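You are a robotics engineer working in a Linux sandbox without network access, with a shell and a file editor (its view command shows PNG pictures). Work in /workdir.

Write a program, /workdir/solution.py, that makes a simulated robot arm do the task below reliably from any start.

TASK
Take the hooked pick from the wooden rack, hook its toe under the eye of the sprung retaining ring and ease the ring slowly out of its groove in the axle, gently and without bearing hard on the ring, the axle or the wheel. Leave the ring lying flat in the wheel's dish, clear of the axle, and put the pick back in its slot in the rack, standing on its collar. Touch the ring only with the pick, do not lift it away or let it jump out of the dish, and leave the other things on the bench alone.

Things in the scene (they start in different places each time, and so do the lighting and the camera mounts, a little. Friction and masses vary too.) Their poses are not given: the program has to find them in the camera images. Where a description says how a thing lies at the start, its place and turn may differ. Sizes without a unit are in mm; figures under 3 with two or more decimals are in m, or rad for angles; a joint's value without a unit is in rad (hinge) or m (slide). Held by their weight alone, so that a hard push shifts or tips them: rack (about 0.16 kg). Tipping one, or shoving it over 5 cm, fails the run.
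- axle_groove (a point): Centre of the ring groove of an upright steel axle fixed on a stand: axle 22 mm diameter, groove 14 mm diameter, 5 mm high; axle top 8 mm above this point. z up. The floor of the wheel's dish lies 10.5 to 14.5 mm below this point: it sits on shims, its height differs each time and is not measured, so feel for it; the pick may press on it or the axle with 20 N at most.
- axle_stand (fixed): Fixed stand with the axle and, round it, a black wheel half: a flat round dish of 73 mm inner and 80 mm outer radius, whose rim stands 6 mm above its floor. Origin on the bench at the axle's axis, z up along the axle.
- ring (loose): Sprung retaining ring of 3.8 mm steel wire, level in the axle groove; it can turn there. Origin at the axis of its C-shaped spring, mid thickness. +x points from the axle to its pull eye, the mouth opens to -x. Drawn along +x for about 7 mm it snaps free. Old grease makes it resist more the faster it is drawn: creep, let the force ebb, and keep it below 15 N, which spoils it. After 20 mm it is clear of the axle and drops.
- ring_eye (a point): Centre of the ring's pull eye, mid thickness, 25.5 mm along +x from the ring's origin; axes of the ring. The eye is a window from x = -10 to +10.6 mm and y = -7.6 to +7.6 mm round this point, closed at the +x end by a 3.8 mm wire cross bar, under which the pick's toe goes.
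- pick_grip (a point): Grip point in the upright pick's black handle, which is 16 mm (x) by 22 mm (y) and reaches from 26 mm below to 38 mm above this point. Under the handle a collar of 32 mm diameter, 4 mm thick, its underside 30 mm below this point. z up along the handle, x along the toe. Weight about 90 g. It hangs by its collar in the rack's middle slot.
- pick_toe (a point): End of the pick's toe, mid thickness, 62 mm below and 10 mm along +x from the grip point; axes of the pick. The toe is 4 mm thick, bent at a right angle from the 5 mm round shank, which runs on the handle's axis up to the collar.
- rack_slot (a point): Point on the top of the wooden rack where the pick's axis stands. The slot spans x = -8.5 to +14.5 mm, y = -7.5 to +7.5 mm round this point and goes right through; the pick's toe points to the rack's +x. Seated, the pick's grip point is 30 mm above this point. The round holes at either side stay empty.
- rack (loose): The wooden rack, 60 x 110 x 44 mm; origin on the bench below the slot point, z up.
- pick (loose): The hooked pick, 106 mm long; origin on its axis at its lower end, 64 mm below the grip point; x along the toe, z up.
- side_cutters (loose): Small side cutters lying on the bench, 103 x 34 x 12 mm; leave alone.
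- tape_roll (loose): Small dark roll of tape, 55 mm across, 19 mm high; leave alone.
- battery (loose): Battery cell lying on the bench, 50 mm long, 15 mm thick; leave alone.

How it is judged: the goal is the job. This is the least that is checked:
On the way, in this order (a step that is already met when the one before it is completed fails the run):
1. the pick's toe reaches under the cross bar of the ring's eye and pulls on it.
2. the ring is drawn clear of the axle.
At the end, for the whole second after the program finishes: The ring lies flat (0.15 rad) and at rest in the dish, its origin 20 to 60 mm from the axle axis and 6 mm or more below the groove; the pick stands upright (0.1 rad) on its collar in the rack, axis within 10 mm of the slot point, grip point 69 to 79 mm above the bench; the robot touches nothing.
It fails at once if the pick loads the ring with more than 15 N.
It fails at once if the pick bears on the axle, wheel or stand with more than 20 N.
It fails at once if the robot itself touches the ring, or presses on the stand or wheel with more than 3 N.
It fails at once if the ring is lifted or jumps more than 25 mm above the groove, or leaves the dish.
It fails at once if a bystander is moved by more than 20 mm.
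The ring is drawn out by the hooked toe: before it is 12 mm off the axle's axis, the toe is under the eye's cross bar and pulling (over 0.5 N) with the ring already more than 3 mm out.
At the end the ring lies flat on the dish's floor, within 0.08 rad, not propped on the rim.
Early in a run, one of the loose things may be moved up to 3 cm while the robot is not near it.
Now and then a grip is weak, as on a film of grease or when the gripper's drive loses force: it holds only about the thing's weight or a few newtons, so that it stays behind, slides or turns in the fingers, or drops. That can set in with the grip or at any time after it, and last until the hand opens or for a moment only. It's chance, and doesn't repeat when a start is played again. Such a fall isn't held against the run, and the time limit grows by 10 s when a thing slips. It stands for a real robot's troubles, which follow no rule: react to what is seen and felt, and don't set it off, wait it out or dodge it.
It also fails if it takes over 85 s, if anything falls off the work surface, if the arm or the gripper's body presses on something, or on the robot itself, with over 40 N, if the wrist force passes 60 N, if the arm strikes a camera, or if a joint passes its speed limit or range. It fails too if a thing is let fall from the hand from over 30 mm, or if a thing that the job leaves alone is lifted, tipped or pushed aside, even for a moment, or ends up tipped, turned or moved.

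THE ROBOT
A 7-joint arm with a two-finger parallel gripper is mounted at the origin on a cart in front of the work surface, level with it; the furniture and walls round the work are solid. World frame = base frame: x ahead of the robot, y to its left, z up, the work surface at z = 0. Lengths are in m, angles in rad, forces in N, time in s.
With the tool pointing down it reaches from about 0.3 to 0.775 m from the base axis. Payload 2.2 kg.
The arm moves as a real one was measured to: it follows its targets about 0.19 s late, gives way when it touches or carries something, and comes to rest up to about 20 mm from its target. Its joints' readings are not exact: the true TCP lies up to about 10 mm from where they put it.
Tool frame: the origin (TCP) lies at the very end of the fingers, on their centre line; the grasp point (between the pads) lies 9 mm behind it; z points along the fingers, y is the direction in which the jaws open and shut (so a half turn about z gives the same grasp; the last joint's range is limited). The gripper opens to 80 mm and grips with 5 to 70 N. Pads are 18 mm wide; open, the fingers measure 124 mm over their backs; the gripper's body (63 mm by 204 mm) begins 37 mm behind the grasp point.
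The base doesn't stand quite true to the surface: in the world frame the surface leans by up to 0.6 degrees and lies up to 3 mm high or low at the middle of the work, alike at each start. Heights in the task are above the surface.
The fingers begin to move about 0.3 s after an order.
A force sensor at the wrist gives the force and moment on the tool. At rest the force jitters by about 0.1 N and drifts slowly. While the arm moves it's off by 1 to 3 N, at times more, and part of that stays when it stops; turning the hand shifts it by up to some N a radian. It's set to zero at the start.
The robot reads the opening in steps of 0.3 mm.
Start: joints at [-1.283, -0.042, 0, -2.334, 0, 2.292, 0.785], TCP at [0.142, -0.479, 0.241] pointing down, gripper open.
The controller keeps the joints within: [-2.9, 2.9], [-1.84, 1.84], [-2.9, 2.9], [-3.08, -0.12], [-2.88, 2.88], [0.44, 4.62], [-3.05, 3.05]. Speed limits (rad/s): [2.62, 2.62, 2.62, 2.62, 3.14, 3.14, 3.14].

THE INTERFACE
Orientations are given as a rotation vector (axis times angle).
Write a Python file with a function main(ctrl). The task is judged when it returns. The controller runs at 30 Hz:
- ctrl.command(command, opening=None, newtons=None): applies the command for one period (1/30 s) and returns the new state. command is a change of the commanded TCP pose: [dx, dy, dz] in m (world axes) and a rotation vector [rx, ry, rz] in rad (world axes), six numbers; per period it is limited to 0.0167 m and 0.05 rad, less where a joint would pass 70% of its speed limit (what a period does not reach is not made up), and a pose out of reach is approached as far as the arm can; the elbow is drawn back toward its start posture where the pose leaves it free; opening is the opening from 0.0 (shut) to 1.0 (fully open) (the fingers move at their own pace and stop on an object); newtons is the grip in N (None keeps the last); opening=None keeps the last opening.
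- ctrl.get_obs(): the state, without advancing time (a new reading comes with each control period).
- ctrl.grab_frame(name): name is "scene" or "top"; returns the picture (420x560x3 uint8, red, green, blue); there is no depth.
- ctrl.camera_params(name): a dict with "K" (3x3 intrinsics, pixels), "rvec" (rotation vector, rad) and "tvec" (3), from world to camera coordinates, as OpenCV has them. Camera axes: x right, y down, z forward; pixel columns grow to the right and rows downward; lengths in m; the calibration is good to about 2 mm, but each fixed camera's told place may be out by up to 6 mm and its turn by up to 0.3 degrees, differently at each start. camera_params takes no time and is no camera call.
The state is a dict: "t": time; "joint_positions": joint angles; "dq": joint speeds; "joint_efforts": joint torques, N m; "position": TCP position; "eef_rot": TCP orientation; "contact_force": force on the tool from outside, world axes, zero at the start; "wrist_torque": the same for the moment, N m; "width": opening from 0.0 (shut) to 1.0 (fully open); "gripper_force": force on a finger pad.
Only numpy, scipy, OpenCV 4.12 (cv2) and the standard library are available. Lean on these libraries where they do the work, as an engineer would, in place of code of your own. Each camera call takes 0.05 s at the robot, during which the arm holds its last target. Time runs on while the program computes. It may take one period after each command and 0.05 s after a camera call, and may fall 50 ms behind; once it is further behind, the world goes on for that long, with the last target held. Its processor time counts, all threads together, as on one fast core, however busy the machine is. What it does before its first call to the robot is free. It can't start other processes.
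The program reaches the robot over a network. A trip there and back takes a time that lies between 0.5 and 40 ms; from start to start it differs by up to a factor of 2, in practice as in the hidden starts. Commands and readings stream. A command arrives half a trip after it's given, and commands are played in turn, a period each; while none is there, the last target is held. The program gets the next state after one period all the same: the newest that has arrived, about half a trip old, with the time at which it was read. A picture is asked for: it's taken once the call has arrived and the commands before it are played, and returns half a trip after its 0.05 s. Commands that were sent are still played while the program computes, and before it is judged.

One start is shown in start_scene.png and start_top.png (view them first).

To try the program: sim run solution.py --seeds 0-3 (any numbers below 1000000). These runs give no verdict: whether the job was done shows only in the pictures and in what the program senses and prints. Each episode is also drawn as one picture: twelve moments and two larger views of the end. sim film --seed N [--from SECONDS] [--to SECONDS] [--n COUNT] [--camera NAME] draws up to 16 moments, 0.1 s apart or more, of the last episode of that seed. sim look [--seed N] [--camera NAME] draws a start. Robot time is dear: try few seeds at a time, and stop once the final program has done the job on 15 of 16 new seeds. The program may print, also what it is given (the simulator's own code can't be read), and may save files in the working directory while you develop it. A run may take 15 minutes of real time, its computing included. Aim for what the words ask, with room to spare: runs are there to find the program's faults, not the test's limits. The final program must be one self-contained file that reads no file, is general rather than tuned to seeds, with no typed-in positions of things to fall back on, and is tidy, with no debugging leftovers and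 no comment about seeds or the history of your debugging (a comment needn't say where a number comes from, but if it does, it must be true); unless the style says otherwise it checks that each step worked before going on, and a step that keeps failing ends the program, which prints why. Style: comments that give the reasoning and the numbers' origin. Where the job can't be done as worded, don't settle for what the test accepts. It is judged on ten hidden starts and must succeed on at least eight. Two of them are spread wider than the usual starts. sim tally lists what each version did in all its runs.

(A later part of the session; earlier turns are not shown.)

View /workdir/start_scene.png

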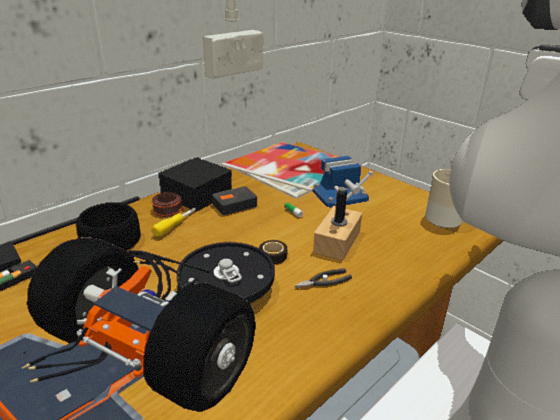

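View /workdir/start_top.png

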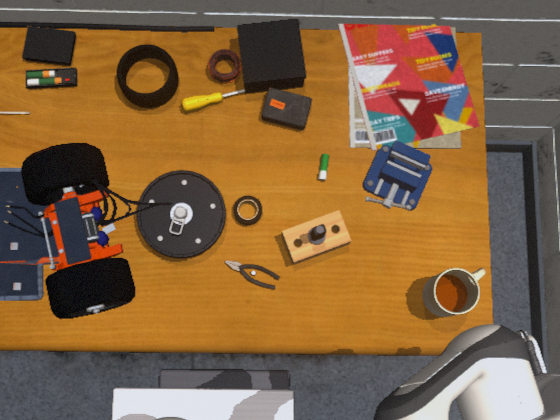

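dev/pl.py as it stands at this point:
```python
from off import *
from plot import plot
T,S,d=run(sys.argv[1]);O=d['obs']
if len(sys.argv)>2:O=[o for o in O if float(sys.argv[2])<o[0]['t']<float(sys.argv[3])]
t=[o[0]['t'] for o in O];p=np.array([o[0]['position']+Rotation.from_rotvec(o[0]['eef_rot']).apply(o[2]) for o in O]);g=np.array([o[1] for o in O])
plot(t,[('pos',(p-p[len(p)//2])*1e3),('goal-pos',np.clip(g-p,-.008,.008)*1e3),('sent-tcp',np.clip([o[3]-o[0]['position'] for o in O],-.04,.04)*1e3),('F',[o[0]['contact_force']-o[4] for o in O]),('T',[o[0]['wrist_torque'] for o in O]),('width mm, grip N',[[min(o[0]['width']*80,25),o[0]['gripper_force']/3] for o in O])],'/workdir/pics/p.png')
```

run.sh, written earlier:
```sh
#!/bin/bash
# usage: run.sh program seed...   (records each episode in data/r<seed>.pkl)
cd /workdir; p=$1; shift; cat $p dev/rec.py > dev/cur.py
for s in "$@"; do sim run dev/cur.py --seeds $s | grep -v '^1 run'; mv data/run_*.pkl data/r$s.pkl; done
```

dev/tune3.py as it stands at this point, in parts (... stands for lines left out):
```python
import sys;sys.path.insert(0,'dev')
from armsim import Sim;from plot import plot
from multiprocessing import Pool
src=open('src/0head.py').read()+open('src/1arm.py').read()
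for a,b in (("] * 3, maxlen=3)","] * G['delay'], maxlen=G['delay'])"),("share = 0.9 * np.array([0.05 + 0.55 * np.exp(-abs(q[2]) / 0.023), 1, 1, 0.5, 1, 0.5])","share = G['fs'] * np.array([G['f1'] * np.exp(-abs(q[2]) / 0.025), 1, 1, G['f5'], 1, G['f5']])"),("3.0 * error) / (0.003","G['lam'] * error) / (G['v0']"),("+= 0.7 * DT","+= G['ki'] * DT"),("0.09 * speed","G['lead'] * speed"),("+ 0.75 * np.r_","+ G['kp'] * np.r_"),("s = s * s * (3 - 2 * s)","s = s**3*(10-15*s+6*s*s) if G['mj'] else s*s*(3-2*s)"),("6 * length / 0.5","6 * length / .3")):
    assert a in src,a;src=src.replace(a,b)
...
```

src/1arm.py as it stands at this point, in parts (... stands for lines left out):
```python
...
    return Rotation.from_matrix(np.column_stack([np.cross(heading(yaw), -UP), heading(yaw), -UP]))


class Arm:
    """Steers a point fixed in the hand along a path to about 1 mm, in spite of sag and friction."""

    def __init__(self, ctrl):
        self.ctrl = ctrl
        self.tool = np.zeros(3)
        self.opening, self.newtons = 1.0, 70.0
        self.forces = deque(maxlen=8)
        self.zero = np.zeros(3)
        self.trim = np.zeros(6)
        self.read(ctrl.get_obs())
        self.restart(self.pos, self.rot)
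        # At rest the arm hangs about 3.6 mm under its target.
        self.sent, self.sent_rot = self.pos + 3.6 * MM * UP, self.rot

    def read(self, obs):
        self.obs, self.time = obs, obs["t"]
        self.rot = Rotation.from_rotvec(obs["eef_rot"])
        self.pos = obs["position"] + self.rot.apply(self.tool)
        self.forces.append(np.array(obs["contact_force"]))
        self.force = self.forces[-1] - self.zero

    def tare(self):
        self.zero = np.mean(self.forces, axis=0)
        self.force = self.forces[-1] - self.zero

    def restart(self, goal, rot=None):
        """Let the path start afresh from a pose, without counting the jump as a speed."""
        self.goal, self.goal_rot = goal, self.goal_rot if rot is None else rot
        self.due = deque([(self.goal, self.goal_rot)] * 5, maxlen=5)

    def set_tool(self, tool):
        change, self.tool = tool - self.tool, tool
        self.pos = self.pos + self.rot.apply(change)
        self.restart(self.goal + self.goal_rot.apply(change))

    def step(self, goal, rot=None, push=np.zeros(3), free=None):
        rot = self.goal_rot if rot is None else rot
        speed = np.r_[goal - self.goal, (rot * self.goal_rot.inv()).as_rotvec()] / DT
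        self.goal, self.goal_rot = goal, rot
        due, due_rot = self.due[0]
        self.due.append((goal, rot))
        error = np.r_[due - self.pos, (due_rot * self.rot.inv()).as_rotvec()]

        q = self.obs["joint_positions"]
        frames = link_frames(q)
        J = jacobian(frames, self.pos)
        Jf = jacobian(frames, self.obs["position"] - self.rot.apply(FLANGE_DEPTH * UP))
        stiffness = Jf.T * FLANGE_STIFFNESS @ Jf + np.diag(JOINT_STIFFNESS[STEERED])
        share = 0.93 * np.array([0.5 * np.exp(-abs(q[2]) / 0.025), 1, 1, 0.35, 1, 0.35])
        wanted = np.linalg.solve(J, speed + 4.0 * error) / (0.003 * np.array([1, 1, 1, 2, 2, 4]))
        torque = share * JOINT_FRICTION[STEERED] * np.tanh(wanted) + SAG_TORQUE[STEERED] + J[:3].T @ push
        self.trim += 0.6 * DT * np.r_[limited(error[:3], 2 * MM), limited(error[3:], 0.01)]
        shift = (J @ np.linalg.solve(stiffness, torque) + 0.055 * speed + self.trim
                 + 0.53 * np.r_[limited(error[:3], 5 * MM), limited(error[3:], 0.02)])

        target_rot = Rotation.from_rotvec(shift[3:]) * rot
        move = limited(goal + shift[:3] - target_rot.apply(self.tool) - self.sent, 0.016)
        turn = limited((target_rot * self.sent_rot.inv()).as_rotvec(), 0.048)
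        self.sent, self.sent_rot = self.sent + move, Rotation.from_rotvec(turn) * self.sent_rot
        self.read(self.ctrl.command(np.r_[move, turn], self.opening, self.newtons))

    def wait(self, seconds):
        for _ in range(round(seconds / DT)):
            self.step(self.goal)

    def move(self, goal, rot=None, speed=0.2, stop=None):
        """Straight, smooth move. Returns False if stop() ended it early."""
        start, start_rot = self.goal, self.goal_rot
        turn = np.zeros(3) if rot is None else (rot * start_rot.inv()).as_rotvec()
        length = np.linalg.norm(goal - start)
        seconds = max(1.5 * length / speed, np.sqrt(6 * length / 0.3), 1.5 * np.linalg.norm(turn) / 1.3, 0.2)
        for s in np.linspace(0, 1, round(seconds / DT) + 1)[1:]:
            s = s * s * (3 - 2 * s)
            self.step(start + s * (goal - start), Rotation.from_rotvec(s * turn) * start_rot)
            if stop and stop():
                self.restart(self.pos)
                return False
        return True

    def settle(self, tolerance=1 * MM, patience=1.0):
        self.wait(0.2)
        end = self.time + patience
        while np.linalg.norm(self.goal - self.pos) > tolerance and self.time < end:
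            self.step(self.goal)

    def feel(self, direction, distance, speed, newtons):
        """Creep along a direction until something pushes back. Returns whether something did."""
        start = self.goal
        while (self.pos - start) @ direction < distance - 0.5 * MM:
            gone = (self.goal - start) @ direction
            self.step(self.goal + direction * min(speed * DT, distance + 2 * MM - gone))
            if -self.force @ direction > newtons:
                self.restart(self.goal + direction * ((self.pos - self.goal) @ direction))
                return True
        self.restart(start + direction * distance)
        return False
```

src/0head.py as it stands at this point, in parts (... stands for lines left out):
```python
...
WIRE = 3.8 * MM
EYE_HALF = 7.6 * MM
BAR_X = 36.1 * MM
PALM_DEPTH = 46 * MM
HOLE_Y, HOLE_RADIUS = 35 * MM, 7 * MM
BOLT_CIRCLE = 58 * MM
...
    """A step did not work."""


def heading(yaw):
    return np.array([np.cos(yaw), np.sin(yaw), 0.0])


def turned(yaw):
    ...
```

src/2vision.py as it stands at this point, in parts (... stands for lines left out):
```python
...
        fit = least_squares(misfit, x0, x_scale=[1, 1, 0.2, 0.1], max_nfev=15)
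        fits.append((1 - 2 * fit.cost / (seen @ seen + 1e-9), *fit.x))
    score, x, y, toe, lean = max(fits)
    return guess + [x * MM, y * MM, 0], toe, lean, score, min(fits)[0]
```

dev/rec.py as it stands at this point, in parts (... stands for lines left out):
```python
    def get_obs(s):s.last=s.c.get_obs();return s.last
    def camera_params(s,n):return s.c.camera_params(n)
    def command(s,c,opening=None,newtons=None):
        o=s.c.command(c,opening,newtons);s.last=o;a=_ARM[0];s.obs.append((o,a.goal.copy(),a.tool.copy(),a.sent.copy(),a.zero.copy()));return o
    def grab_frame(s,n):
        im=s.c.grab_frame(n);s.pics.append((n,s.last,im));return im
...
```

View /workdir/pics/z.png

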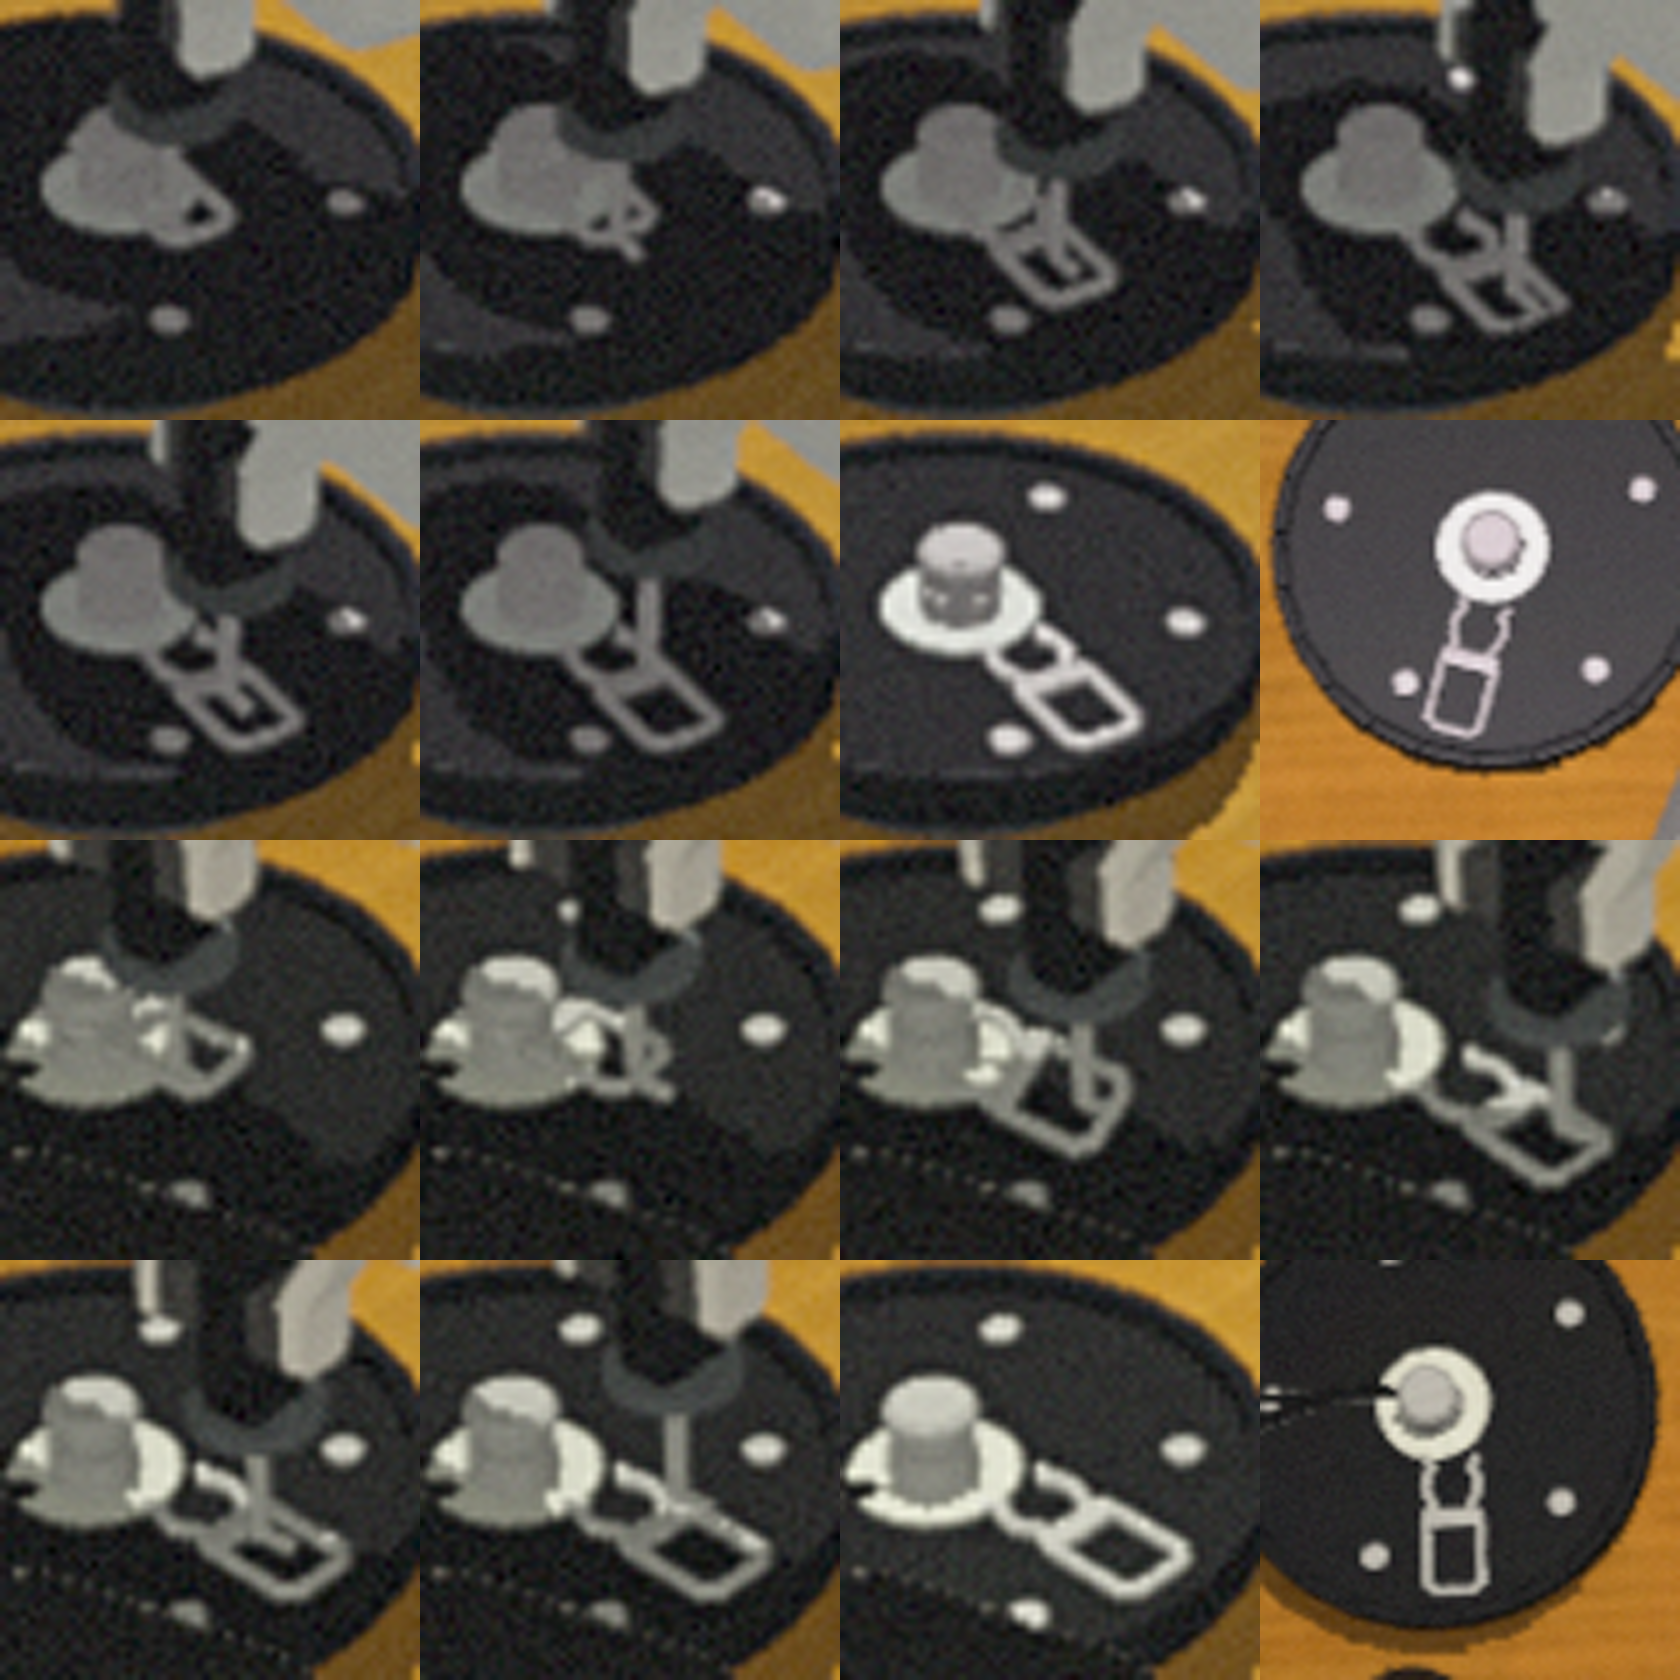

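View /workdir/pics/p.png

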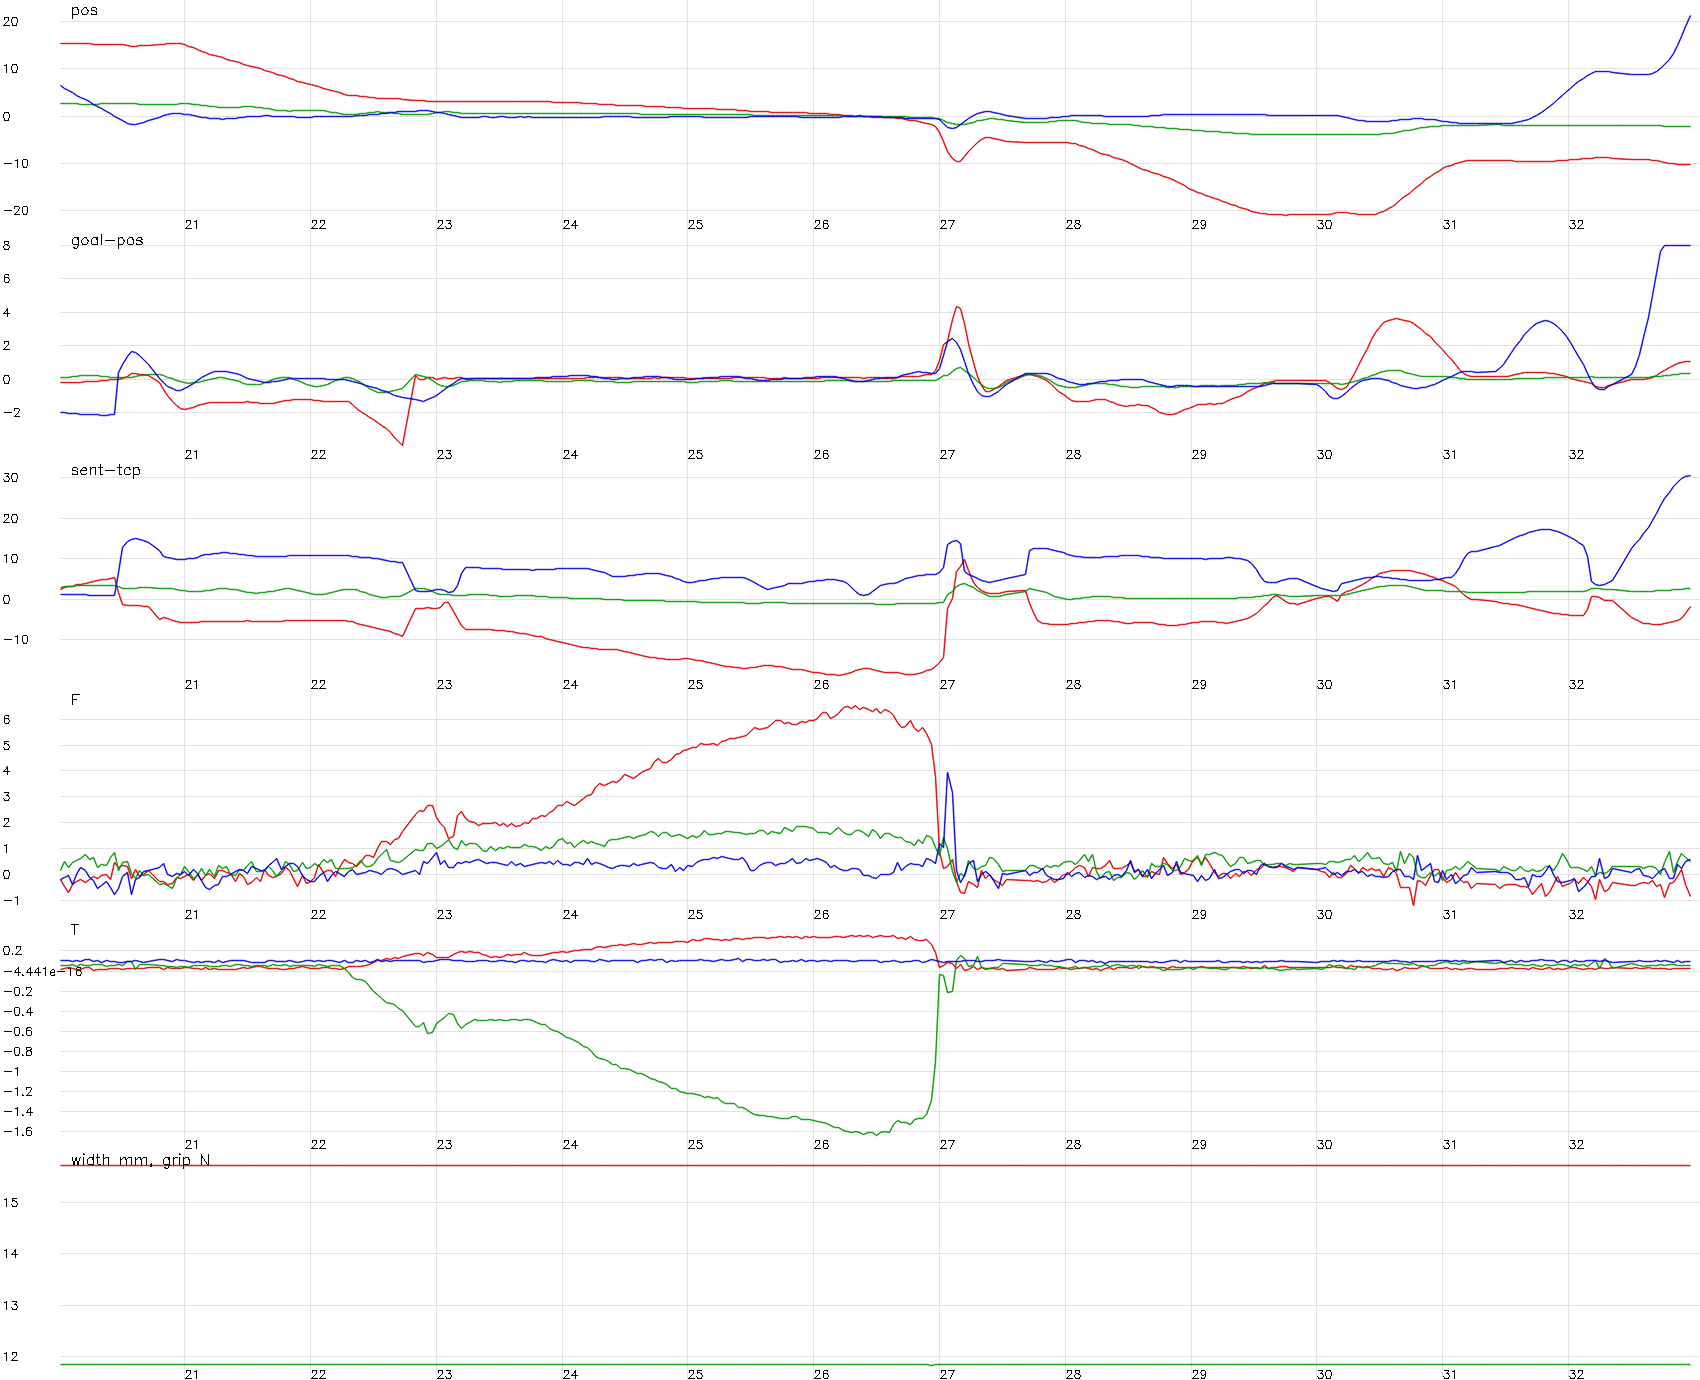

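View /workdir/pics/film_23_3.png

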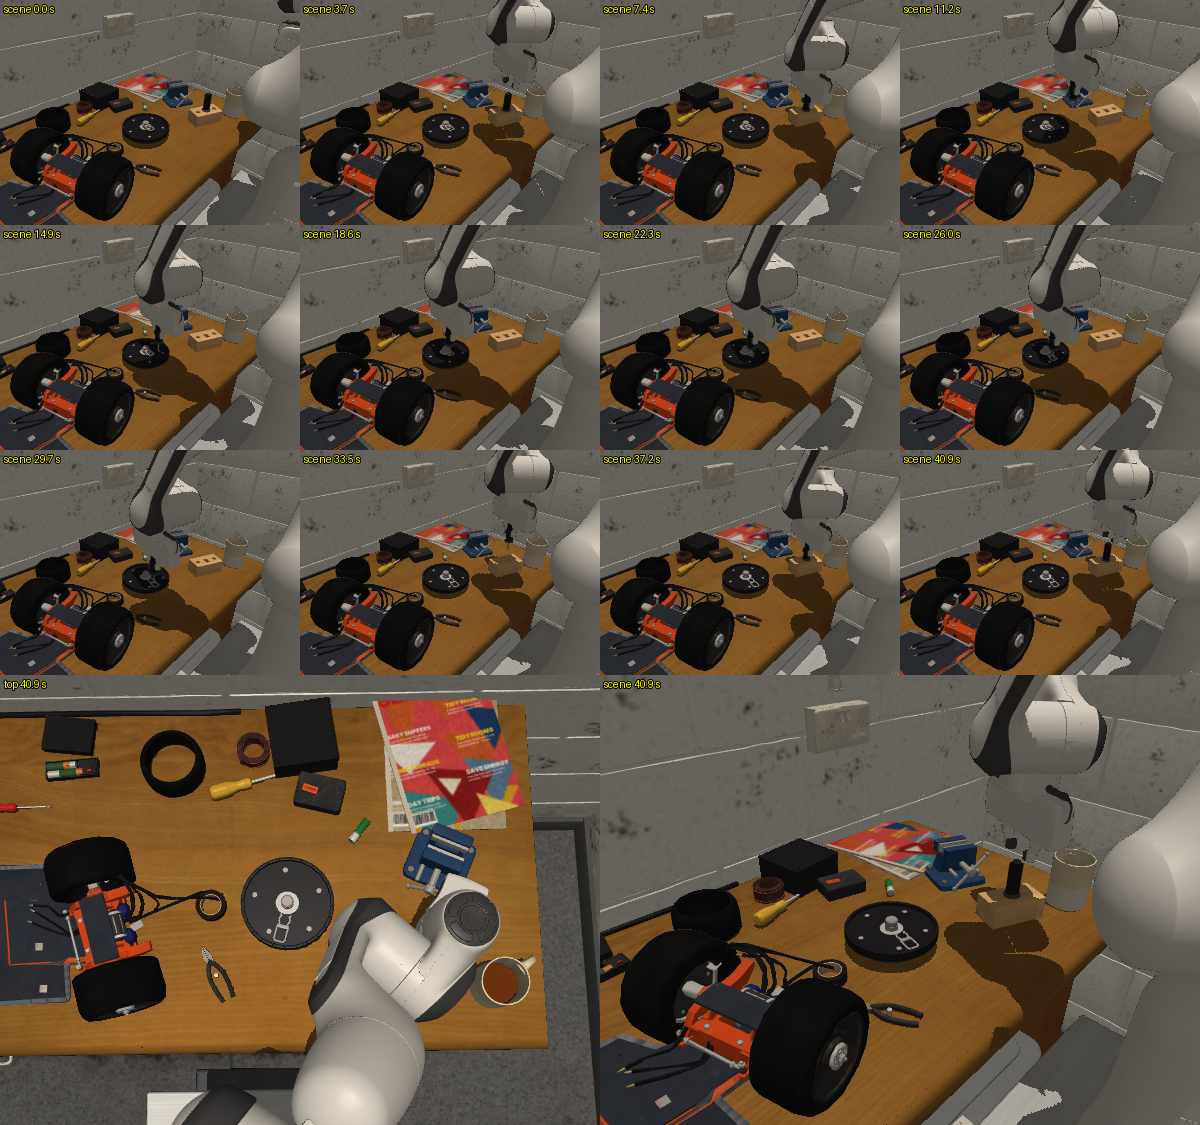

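```bash
cd /workdir; python3 - <<'E'
s=open('src/1arm.py').read()
s=s[:s.index('class Arm:')]+'''class Arm:
    """Steers a point fixed in the hand along a path to about 1 mm, in spite of sag and friction."""

    def __init__(self, ctrl):
        self.ctrl = ctrl
        self.tool = np.zeros(3)
        self.opening = 1.0
        self.holding = False
        self.wrenches = deque(maxlen=6)
        self.zero = np.zeros(6)
        self.trim = np.zeros(6)
        self.read(ctrl.get_obs())
        self.goal_rot = self.rot
        self.restart(self.pos)
        # At rest the arm hangs about 3.6 mm under its target.
        self.sent, self.sent_rot = self.pos + 3.6 * MM * UP, self.rot

    def read(self, obs):
        self.obs, self.time = obs, obs["t"]
        self.rot = Rotation.from_rotvec(obs["eef_rot"])
        self.pos = obs["position"] + self.rot.apply(self.tool)
        self.width = obs["width"] * FULL_OPENING
        self.wrenches.append(np.r_[obs["contact_force"], obs["wrist_torque"]])
        self.force, self.moment = np.split(self.wrenches[-1] - self.zero, 2)

    def tare(self):
        self.zero = np.mean(self.wrenches, axis=0)
        self.force, self.moment = np.split(self.wrenches[-1] - self.zero, 2)

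    def restart(self, goal):
        """Let the path start afresh from a point, without counting the jump as a speed."""
        self.goal = goal
        self.due = deque([(goal, self.goal_rot)] * 5, maxlen=5)

    def set_tool(self, tool):
        change, self.tool = tool - self.tool, tool
        self.pos = self.pos + self.rot.apply(change)
        self.restart(self.goal + self.goal_rot.apply(change))

    def step(self, goal, rot=None, push=np.zeros(3)):
        """One period: follow the path to goal, and bear on the surroundings with the force push."""
        rot = self.goal_rot if rot is None else rot
        speed = np.r_[goal - self.goal, (rot * self.goal_rot.inv()).as_rotvec()] / DT
        self.goal, self.goal_rot = goal, rot
        due, due_rot = self.due[0]
        self.due.append((goal, rot))
        error = np.r_[due - self.pos, (due_rot * self.rot.inv()).as_rotvec()]

        q = self.obs["joint_positions"]
        frames = link_frames(q)
        J = jacobian(frames, self.pos)
        Jf = jacobian(frames, self.obs["position"] - self.rot.apply(FLANGE_DEPTH * UP))
        stiffness = Jf.T * FLANGE_STIFFNESS @ Jf + np.diag(JOINT_STIFFNESS[STEERED])
        share = 0.93 * np.array([0.5 * np.exp(-abs(q[2]) / 0.025), 1, 1, 0.35, 1, 0.35])
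        wanted = np.linalg.solve(J, speed + 4.0 * error) / (0.003 * np.array([1, 1, 1, 2, 2, 4]))
        torque = share * JOINT_FRICTION[STEERED] * np.tanh(wanted) + SAG_TORQUE[STEERED] + J[:3].T @ push
        self.trim += 0.6 * DT * np.r_[limited(error[:3], 2 * MM), limited(error[3:], 0.01)]
        shift = (J @ np.linalg.solve(stiffness, torque) + 0.055 * speed + self.trim
                 + 0.53 * np.r_[limited(error[:3], 5 * MM), limited(error[3:], 0.02)])

        target_rot = Rotation.from_rotvec(shift[3:]) * rot
        move = limited(goal + shift[:3] - target_rot.apply(self.tool) - self.sent, 0.016)
        turn = limited((target_rot * self.sent_rot.inv()).as_rotvec(), 0.048)
        self.sent, self.sent_rot = self.sent + move, Rotation.from_rotvec(turn) * self.sent_rot
        self.read(self.ctrl.command(np.r_[move, turn], self.opening / FULL_OPENING, GRIP_NEWTONS))
        if self.holding and self.width < 12 * MM:
            self.holding = False
            raise Dropped("the pick is gone from the fingers")

    def wait(self, seconds):
        for _ in range(round(seconds / DT)):
            self.step(self.goal)

    def move(self, goal, rot=None, speed=0.25):
        """A straight, smooth move."""
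        start, start_rot = self.goal, self.goal_rot
        turn = np.zeros(3) if rot is None else (rot * start_rot.inv()).as_rotvec()
        # Go the long way round where the short way would run the last joint out of its range.
        swing = np.arctan2(goal[1], goal[0]) - np.arctan2(start[1], start[0])
        if abs(turn[2]) > 1 and abs(self.obs["joint_positions"][6] + swing - turn[2]) > np.pi:
            turn *= 1 - 2 * np.pi / np.linalg.norm(turn)
        length = np.linalg.norm(goal - start)
        seconds = max(1.5 * length / speed, np.sqrt(6 * length / 0.3), 1.5 * np.linalg.norm(turn) / 1.25, 0.2)
        for s in np.linspace(0, 1, round(seconds / DT) + 1)[1:]:
            s = s * s * (3 - 2 * s)
            self.step(start + s * (goal - start), Rotation.from_rotvec(s * turn) * start_rot)

    def settle(self, tolerance=1 * MM, patience=1.0):
        self.wait(0.25)
        end = self.time + patience
        while np.linalg.norm(self.goal - self.pos) > tolerance and self.time < end:
            self.step(self.goal)

    def feel(self, direction, distance, speed, newtons, last=None):
        """Go along a direction until something pushes back, and say whether something did.

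        The speed tapers off so that the arm stops without overshoot. last = (length, speed) is a
        slower final stretch, for where the contact is expected.
        """
        start, gone, now, overdue = self.goal, 0.0, 0.0, 0
        slow_length, slow_speed = last or (0.0, 0.0)
        while overdue < 6:
            ahead = max(distance - slow_length - gone, 0)
            now = min(now + 0.1 * DT, speed, np.sqrt(slow_speed ** 2 + 2 * 0.04 * ahead))
            gone = min(gone + now * DT, distance)
            overdue += gone == distance
            self.step(start + gone * direction)
            if -self.force @ direction > newtons:
                self.restart(start + direction * ((self.pos - start) @ direction))
                return True
        return False

    def set_jaws(self, opening):
        """Open or shut the fingers and wait until they are there or have stopped on something."""
        self.opening, self.holding = opening, False
        self.wait(0.4)
        for _ in range(15):
            before = self.width
            self.wait(0.1)
            if abs(self.width - before) < 0.5 * MM:
                return


'''
s=s.replace("self.opening = 1.0","self.opening = FULL_OPENING")
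open('src/1arm.py','w').write(s)
s=open('src/0head.py').read()
s=s.replace("PALM_DEPTH =","FULL_OPENING = 80 * MM\nGRIP_NEWTONS = 70.0\nSHANK_RADIUS = 2.5 * MM\nTOE_LENGTH = 10 * MM\nEYE_X = 25.5 * MM\nPALM_DEPTH =").replace('''

def heading''','''

class Dropped(Failure):
    """The pick has left the fingers."""


def heading''')
open('src/0head.py','w').write(s)
s=open('src/2vision.py').read()
s=s.replace(", lean, score, min(fits)[0]",", lean, score")
open('src/2vision.py','w').write(s)
E
cat > src/3job.py <<'E'
# ------------------------------------------------------------------------------------------ job

JAWS_OPEN = 44 * MM
CARRY_HEIGHT = 50 * MM
TOE_HEIGHT = 2.2 * MM


def check(condition, why):
    if not condition:
        raise Failure(why)


class Job:
    def __init__(self, ctrl):
        self.arm = Arm(ctrl)
        self.top, self.side = Camera(ctrl, "top"), Camera(ctrl, "scene")

    def say(self, text):
        print(f"{self.arm.time:5.1f} s  {text}")

    def locate_rack(self, top_image, side_image, guess, reach):
        self.rack, yaw, score = find_rack(self.top, top_image, guess, reach, np.arange(-12, 12) * np.pi / 24)
        check(score > 0.55, "the rack is not to be seen")
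        self.jaw_yaw = yaw
        rough, score = find_seated_pick(self.side, side_image, self.rack, 45 * MM, yaw)
        check(score > 0.6, "the pick is not to be seen in the rack")
        self.rack_side, _ = find_seated_pick(self.side, side_image, rough, 6 * MM)

    def survey(self):
        top, side = self.top, self.side
        top_image, self.empty_dish = top.grab(2), side.grab(2)
        self.locate_rack(top_image, self.empty_dish, WORK_CENTRE, WORK_HALF)
        hub, score = find_hub(top, top_image)
        check(score > 0.5, "the wheel is not to be seen")
        from_top, phase, count_top = find_bolts(top, top_image, hub, 8 * MM, np.arange(36) * np.pi / 90)
        from_side, _, count_side = find_bolts(side, self.empty_dish, from_top, 45 * MM, [phase])
        check(min(count_top, count_side) >= 3, "too few of the wheel's bolts are to be seen")
        level = triangulate((top, side), (from_top, from_side))[2]
        rack_level = triangulate((top, side), (self.rack, self.rack_side))[2]
        self.axle_top = top.slide(from_top, level - rack_level + RACK_TOP)
        self.axle_side = side.slide(from_side, level)
        _, self.ring_yaw, score = find_ring(top, top_image, self.axle_top + 12.5 * MM * UP, 2 * MM,
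                                            np.arange(90) * np.pi / 45)
        check(score > 0.6, "the ring's eye is not to be seen")
        self.out = heading(self.ring_yaw)
        away = np.sign(np.cross(self.out, self.axle_side - side.centre)[2])
        self.site = 42 * MM * heading(self.ring_yaw + away * 1.2)

    def hover_over_pick(self):
        arm = self.arm
        arm.opening = JAWS_OPEN
        for _ in range(3):
            arm.move(self.rack + 110 * MM * UP, hand_down(self.jaw_yaw), speed=0.3)
            arm.settle()
            error, score = find_wrist(self.top, self.top.grab(), arm.obs["joint_positions"])
            check(score > 0.5, "the wrist is not to be seen")
            seen, score = find_seated_pick(self.side, self.side.grab(), self.rack_side, 40 * MM, self.jaw_yaw)
            self.say(f"wrist {error*1e3} moved {(seen-self.rack_side)*1e3} {score:.2f}")
            if score > 0.6 and np.linalg.norm(seen - self.rack_side) < 3 * MM:
                self.seat = self.rack - error - COLLAR_Z * UP
                return
            self.say("the rack has moved; stepping aside for another look")
            arm.move(arm.goal + [0, 0.18, 0.03], speed=0.3)
            arm.wait(0.3)
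            self.locate_rack(self.top.grab(2), self.side.grab(2), self.rack, 60 * MM)
        raise Failure("the rack does not stay put")

    def grip_pick(self):
        arm = self.arm
        on_palm = self.seat + (PICK_LENGTH - PALM_DEPTH) * UP
        arm.move(on_palm + 60 * MM * UP)
        arm.settle()
        arm.tare()
        check(arm.feel(-UP, 72 * MM, 0.05, 3.0, last=(24 * MM, 0.012)), "the palm did not meet the pick")
        self.say(f"palm {(arm.pos-on_palm)*1e3}")
        check(arm.pos[2] < on_palm[2] + 18 * MM, "a finger came down on something")
        self.seat[2] = arm.pos[2] - (PICK_LENGTH - PALM_DEPTH)
        arm.move(arm.goal + 1.5 * MM * UP)
        arm.set_jaws(0.0)
        check(abs(arm.width - 2 * HANDLE_HALF[0]) < 2 * MM, "the fingers did not close on the handle")
        arm.set_tool((arm.pos[2] - self.seat[2]) * UP)
        seen, score = find_seated_pick(self.side, self.side.grab(), self.rack_side, 12 * MM)
        self.say(f"gripped {arm.width*1e3:.1f} {arm.obs['gripper_force']:.1f} shift {(seen-self.rack_side)*1e3} {score:.2f}")
        self.seat = arm.pos - (seen - self.rack_side if score > 0.6 else 0)
        self.axle = self.axle_top + self.seat - (self.rack - COLLAR_Z * UP)
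        arm.holding = True
        arm.move(arm.goal + (COLLAR_Z + CARRY_HEIGHT) * UP, speed=0.1)

    def touch_floor(self):
        arm = self.arm
        arm.settle()
        arm.tare()
        height = arm.goal[2] - self.axle[2]
        check(arm.feel(-UP, height + 12 * MM, 0.035, 2.5, last=(18 * MM, 0.008)), "the pick did not meet the dish")
        arm.wait(0.15)
        at = arm.pos
        foot, toe, lean, score = find_foot(self.side, self.side.grab(2), self.empty_dish,
                                           self.axle_side + self.site, 15 * MM, self.ring_yaw)
        axle = at - (foot - self.axle_side)
        self.say(f"floor {(axle-self.axle)*1e3} toe {toe-self.ring_yaw:.2f} lean {lean:.3f} score {score:.2f}")
        check(score > 0.75, "the pick's foot is not to be seen on the dish")
        return axle

    def radius(self):
        return (self.arm.pos - self.axle) @ self.out

    def at(self, radius, height):
        return self.axle + radius * self.out + height * UP

    def go_to_dish(self):
        arm = self.arm
        arm.move(np.r_[(self.axle + self.site)[:2], arm.goal[2]], hand_down(self.ring_yaw + np.pi))
        self.axle = self.touch_floor()

    def hook(self):
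        arm = self.arm
        entry = EYE_X + 0.3 * MM - (TOE_LENGTH - SHANK_RADIUS) / 2
        arm.move(arm.goal + 26 * MM * UP)
        arm.move(self.at(entry, 26 * MM))
        arm.settle(0.7 * MM)
        arm.tare()
        check(not arm.feel(-UP, 26 * MM - TOE_HEIGHT, 0.015, 2.0), "the pick came down on the ring")
        arm.settle(0.7 * MM)
        arm.tare()
        check(arm.feel(self.out, 18 * MM, 0.02, 1.2, last=(10 * MM, 0.004)), "the pick did not meet the cross bar")
        self.bar = self.radius() - 0.7 * MM
        self.say(f"hooked at {self.bar*1e3:.1f}")
        check(abs(self.bar - (BAR_X - SHANK_RADIUS)) < 3.5 * MM, "the toe is not under the cross bar")

    def ease_out(self):
        arm = self.arm
        due, push, peak = self.radius(), 3.0, 0.0
        recent = deque(maxlen=8)
        end = arm.time + 25
        while True:
            r = self.radius()
            pull = np.cross(self.out, UP) @ -arm.moment / -0.26
            pull = abs(pull)
            recent.append(pull)
            peak = max(peak, pull)
            if r - self.bar > 9 * MM or (r - self.bar > 3 * MM and pull < 0.8 * max(recent)):
                break
            check(arm.time < end, "the ring does not come out")
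            speed = 1.0 * MM if r - self.bar < 3.5 * MM else 0.5 * MM
            due = np.clip(due + speed * DT, r - 1 * MM, r + 0.7 * MM)
            push += DT * min(4000 * (due - r), 2 * (10 - pull))
            arm.restart(self.at(r, 3.0 * MM))
            arm.step(arm.goal, push=(push + 3000 * (due - r)) * self.out)
        self.say(f"snapped at {(r-self.bar)*1e3:.1f} peak {peak:.1f} last {max(recent):.1f}")
        arm.restart(self.at(r + 1 * MM, 3.0 * MM))
        arm.wait(0.3)
        arm.restart(self.at(self.radius(), 3.0 * MM))

    def lay_ring(self):
        arm = self.arm
        arm.move(self.at(self.radius(), TOE_HEIGHT))
        self.side.grab()
        arm.feel(self.out, self.bar + 22.5 * MM - self.radius(), 0.012, 3.0)
        self.side.grab()
        arm.move(self.at(self.bar + 8.5 * MM, 1.2 * MM), speed=0.025)
        arm.settle()
        self.side.grab()
        arm.move(self.at(self.bar + 19 * MM, 1.2 * MM), speed=0.015)
        arm.wait(0.2)
        self.side.grab()
        arm.move(self.at(self.bar + 15 * MM, 1.2 * MM))
        arm.move(arm.goal + 22 * MM * UP, speed=0.04)
        arm.wait(0.2)
        for cam, axle in ((self.side, self.axle_side),):
            o, y, q = find_ring(cam, cam.grab(2), axle + 26 * MM * self.out + WIRE / 2 * UP, 25 * MM, self.ring_yaw + np.arange(-8, 9) * 0.07)
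            self.say(f"ring {turned(-self.ring_yaw).apply(o-axle)*1e3} {y-self.ring_yaw:.2f} {q:.2f}")

    def put_back(self):
        arm = self.arm
        rack, yaw, score = find_rack(self.top, self.top.grab(), self.rack, 45 * MM, self.jaw_yaw + np.arange(-6, 7) * 0.08)
        self.say(f"rack {(rack-self.rack)*1e3} {yaw-self.jaw_yaw:.3f} {score:.2f}")
        if score > 0.55:
            self.seat, self.rack, self.jaw_yaw = self.seat + rack - self.rack, rack, yaw
        above = self.seat + (COLLAR_Z + CARRY_HEIGHT) * UP
        arm.move(np.r_[arm.goal[:2], above[2]])
        arm.move(above, hand_down(self.jaw_yaw))
        arm.settle()
        arm.tare()
        arm.feel(-UP, COLLAR_Z + CARRY_HEIGHT + 5 * MM, 0.035, 2.5, last=(8 * MM, 0.006))
        self.say(f"seated {(arm.pos-self.seat)*1e3}")
        check(abs(arm.pos[2] - self.seat[2]) < 4 * MM, "the pick did not go into its slot")
        arm.set_jaws(JAWS_OPEN)
        arm.move(arm.goal + 70 * MM * UP, speed=0.1)
        seen, score = find_seated_pick(self.side, self.side.grab(), self.rack_side, 40 * MM, self.jaw_yaw)
        self.say(f"pick {(seen-self.rack_side)*1e3} {score:.2f}")
        o, y, q = find_ring(self.top, self.top.grab(), self.axle_top + 26 * MM * self.out + WIRE / 2 * UP, 25 * MM, self.ring_yaw + np.arange(-8, 9) * 0.07)
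        self.say(f"ring from top {turned(-self.ring_yaw).apply(o-self.axle_top)*1e3} {y-self.ring_yaw:.2f} {q:.2f}")


def main(ctrl):
    np.set_printoptions(precision=1, suppress=True)
    job = Job(ctrl)
    try:
        job.survey()
        job.hover_over_pick()
        job.grip_pick()
        job.go_to_dish()
        job.hook()
        job.ease_out()
        job.lay_ring()
        job.put_back()
    except Failure as why:
        job.say(f"stopped: {why}")
E
sed -i 's/a.zero.copy()/a.zero[:3].copy()/' dev/rec.py
cat src/*.py > dev/all.py; dev/run.sh dev/all.py 4 5 11; python3 dev/pl.py 5 19 42
```

View /workdir/pics/p.png

```text
seed 4: ran (43.81 s, 0.38 s of it while the program computed)
  peaks (forces smoothed over 0.04 s; joint_speed as a share of its limit): {'wrist_N': 6.75, 'joint_speed': 0.28}
  printed:
      4.3 s  wrist [-5.9  4.2  0. ] moved [ 0.3 -0.4  0. ] 0.86
      7.9 s  palm [ 0.1 -0.2  2.6]
      8.9 s  gripped 15.4 70.0 shift [-1.3 -0.1  0. ] 0.88
     16.5 s  floor [1.8 0.6 2.5] toe -0.08 lean 0.036 score 0.97
     22.9 s  hooked at 32.5
     26.7 s  snapped at 4.6 peak 6.7 last 6.2
     32.2 s  ring [35.  -6.7  1.9] -0.27 0.47
     32.2 s  rack [0. 0. 0.] 0.000 0.92
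     40.3 s  seated [ 0.2 -0.   0.1]
     42.3 s  pick [ 0.1 -0.1  0. ] 0.87
     42.3 s  ring from top [44.5 11.2  1.9] -0.02 0.33
seed 4 drawn, picture: /workdir/pics/film_25_4.png
seed 5: ran (43.67 s, 0.38 s of it while the program computed)
  peaks (forces smoothed over 0.04 s; joint_speed as a share of its limit): {'wrist_N': 6.99, 'joint_speed': 0.3}
  printed:
      5.0 s  wrist [-1.9  2.4  0. ] moved [ 0.3 -0.3  0. ] 0.93
      8.8 s  palm [ 0.4 -0.5  2.5]
      9.8 s  gripped 15.4 70.0 shift [ 0.4 -0.4  0. ] 0.92
     16.9 s  floor [3.4 2.6 0.6] toe -0.05 lean 0.015 score 0.86
     23.1 s  hooked at 32.4
     26.9 s  snapped at 4.5 peak 6.5 last 6.3
     32.4 s  ring [31.8 18.7  1.9] 0.48 0.38
     32.4 s  rack [ 0. -0.  0.] -0.000 0.93
     40.1 s  seated [-0.2  0.4  0.2]
     42.2 s  pick [0.2 0.5 0. ] 0.94
     42.2 s  ring from top [ 6.6 14.1  1.9] -0.12 0.36
seed 5 drawn, picture: /workdir/pics/film_26_5.png
seed 11: ran (44.33 s, 0.39 s of it while the program computed)
  peaks (forces smoothed over 0.04 s; joint_speed as a share of its limit): {'wrist_N': 7.19, 'joint_speed': 0.32}
  printed:
      4.4 s  wrist [-5.7  2.4  0. ] moved [-0.3 -0.3  0. ] 0.91
      7.9 s  palm [-0.2 -0.4  4.2]
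      8.9 s  gripped 15.4 69.9 shift [-0.1  0.   0. ] 0.90
     16.9 s  floor [ 5.7  3.1 -0.5] toe 0.00 lean -0.014 score 0.97
     22.9 s  hooked at 31.3
     26.9 s  snapped at 4.7 peak 6.5 last 6.2
     32.2 s  ring [29.8 18.   1.9] 0.32 0.50
     32.2 s  rack [-0. -0.  0.] -0.000 0.92
     40.9 s  seated [0.  0.4 0.2]
     42.9 s  pick [-0.2  0.1  0. ] 0.91
     42.9 s  ring from top [48.5  1.5  1.9] 0.14 0.34
seed 11 drawn, picture: /workdir/pics/film_27_11.png
```

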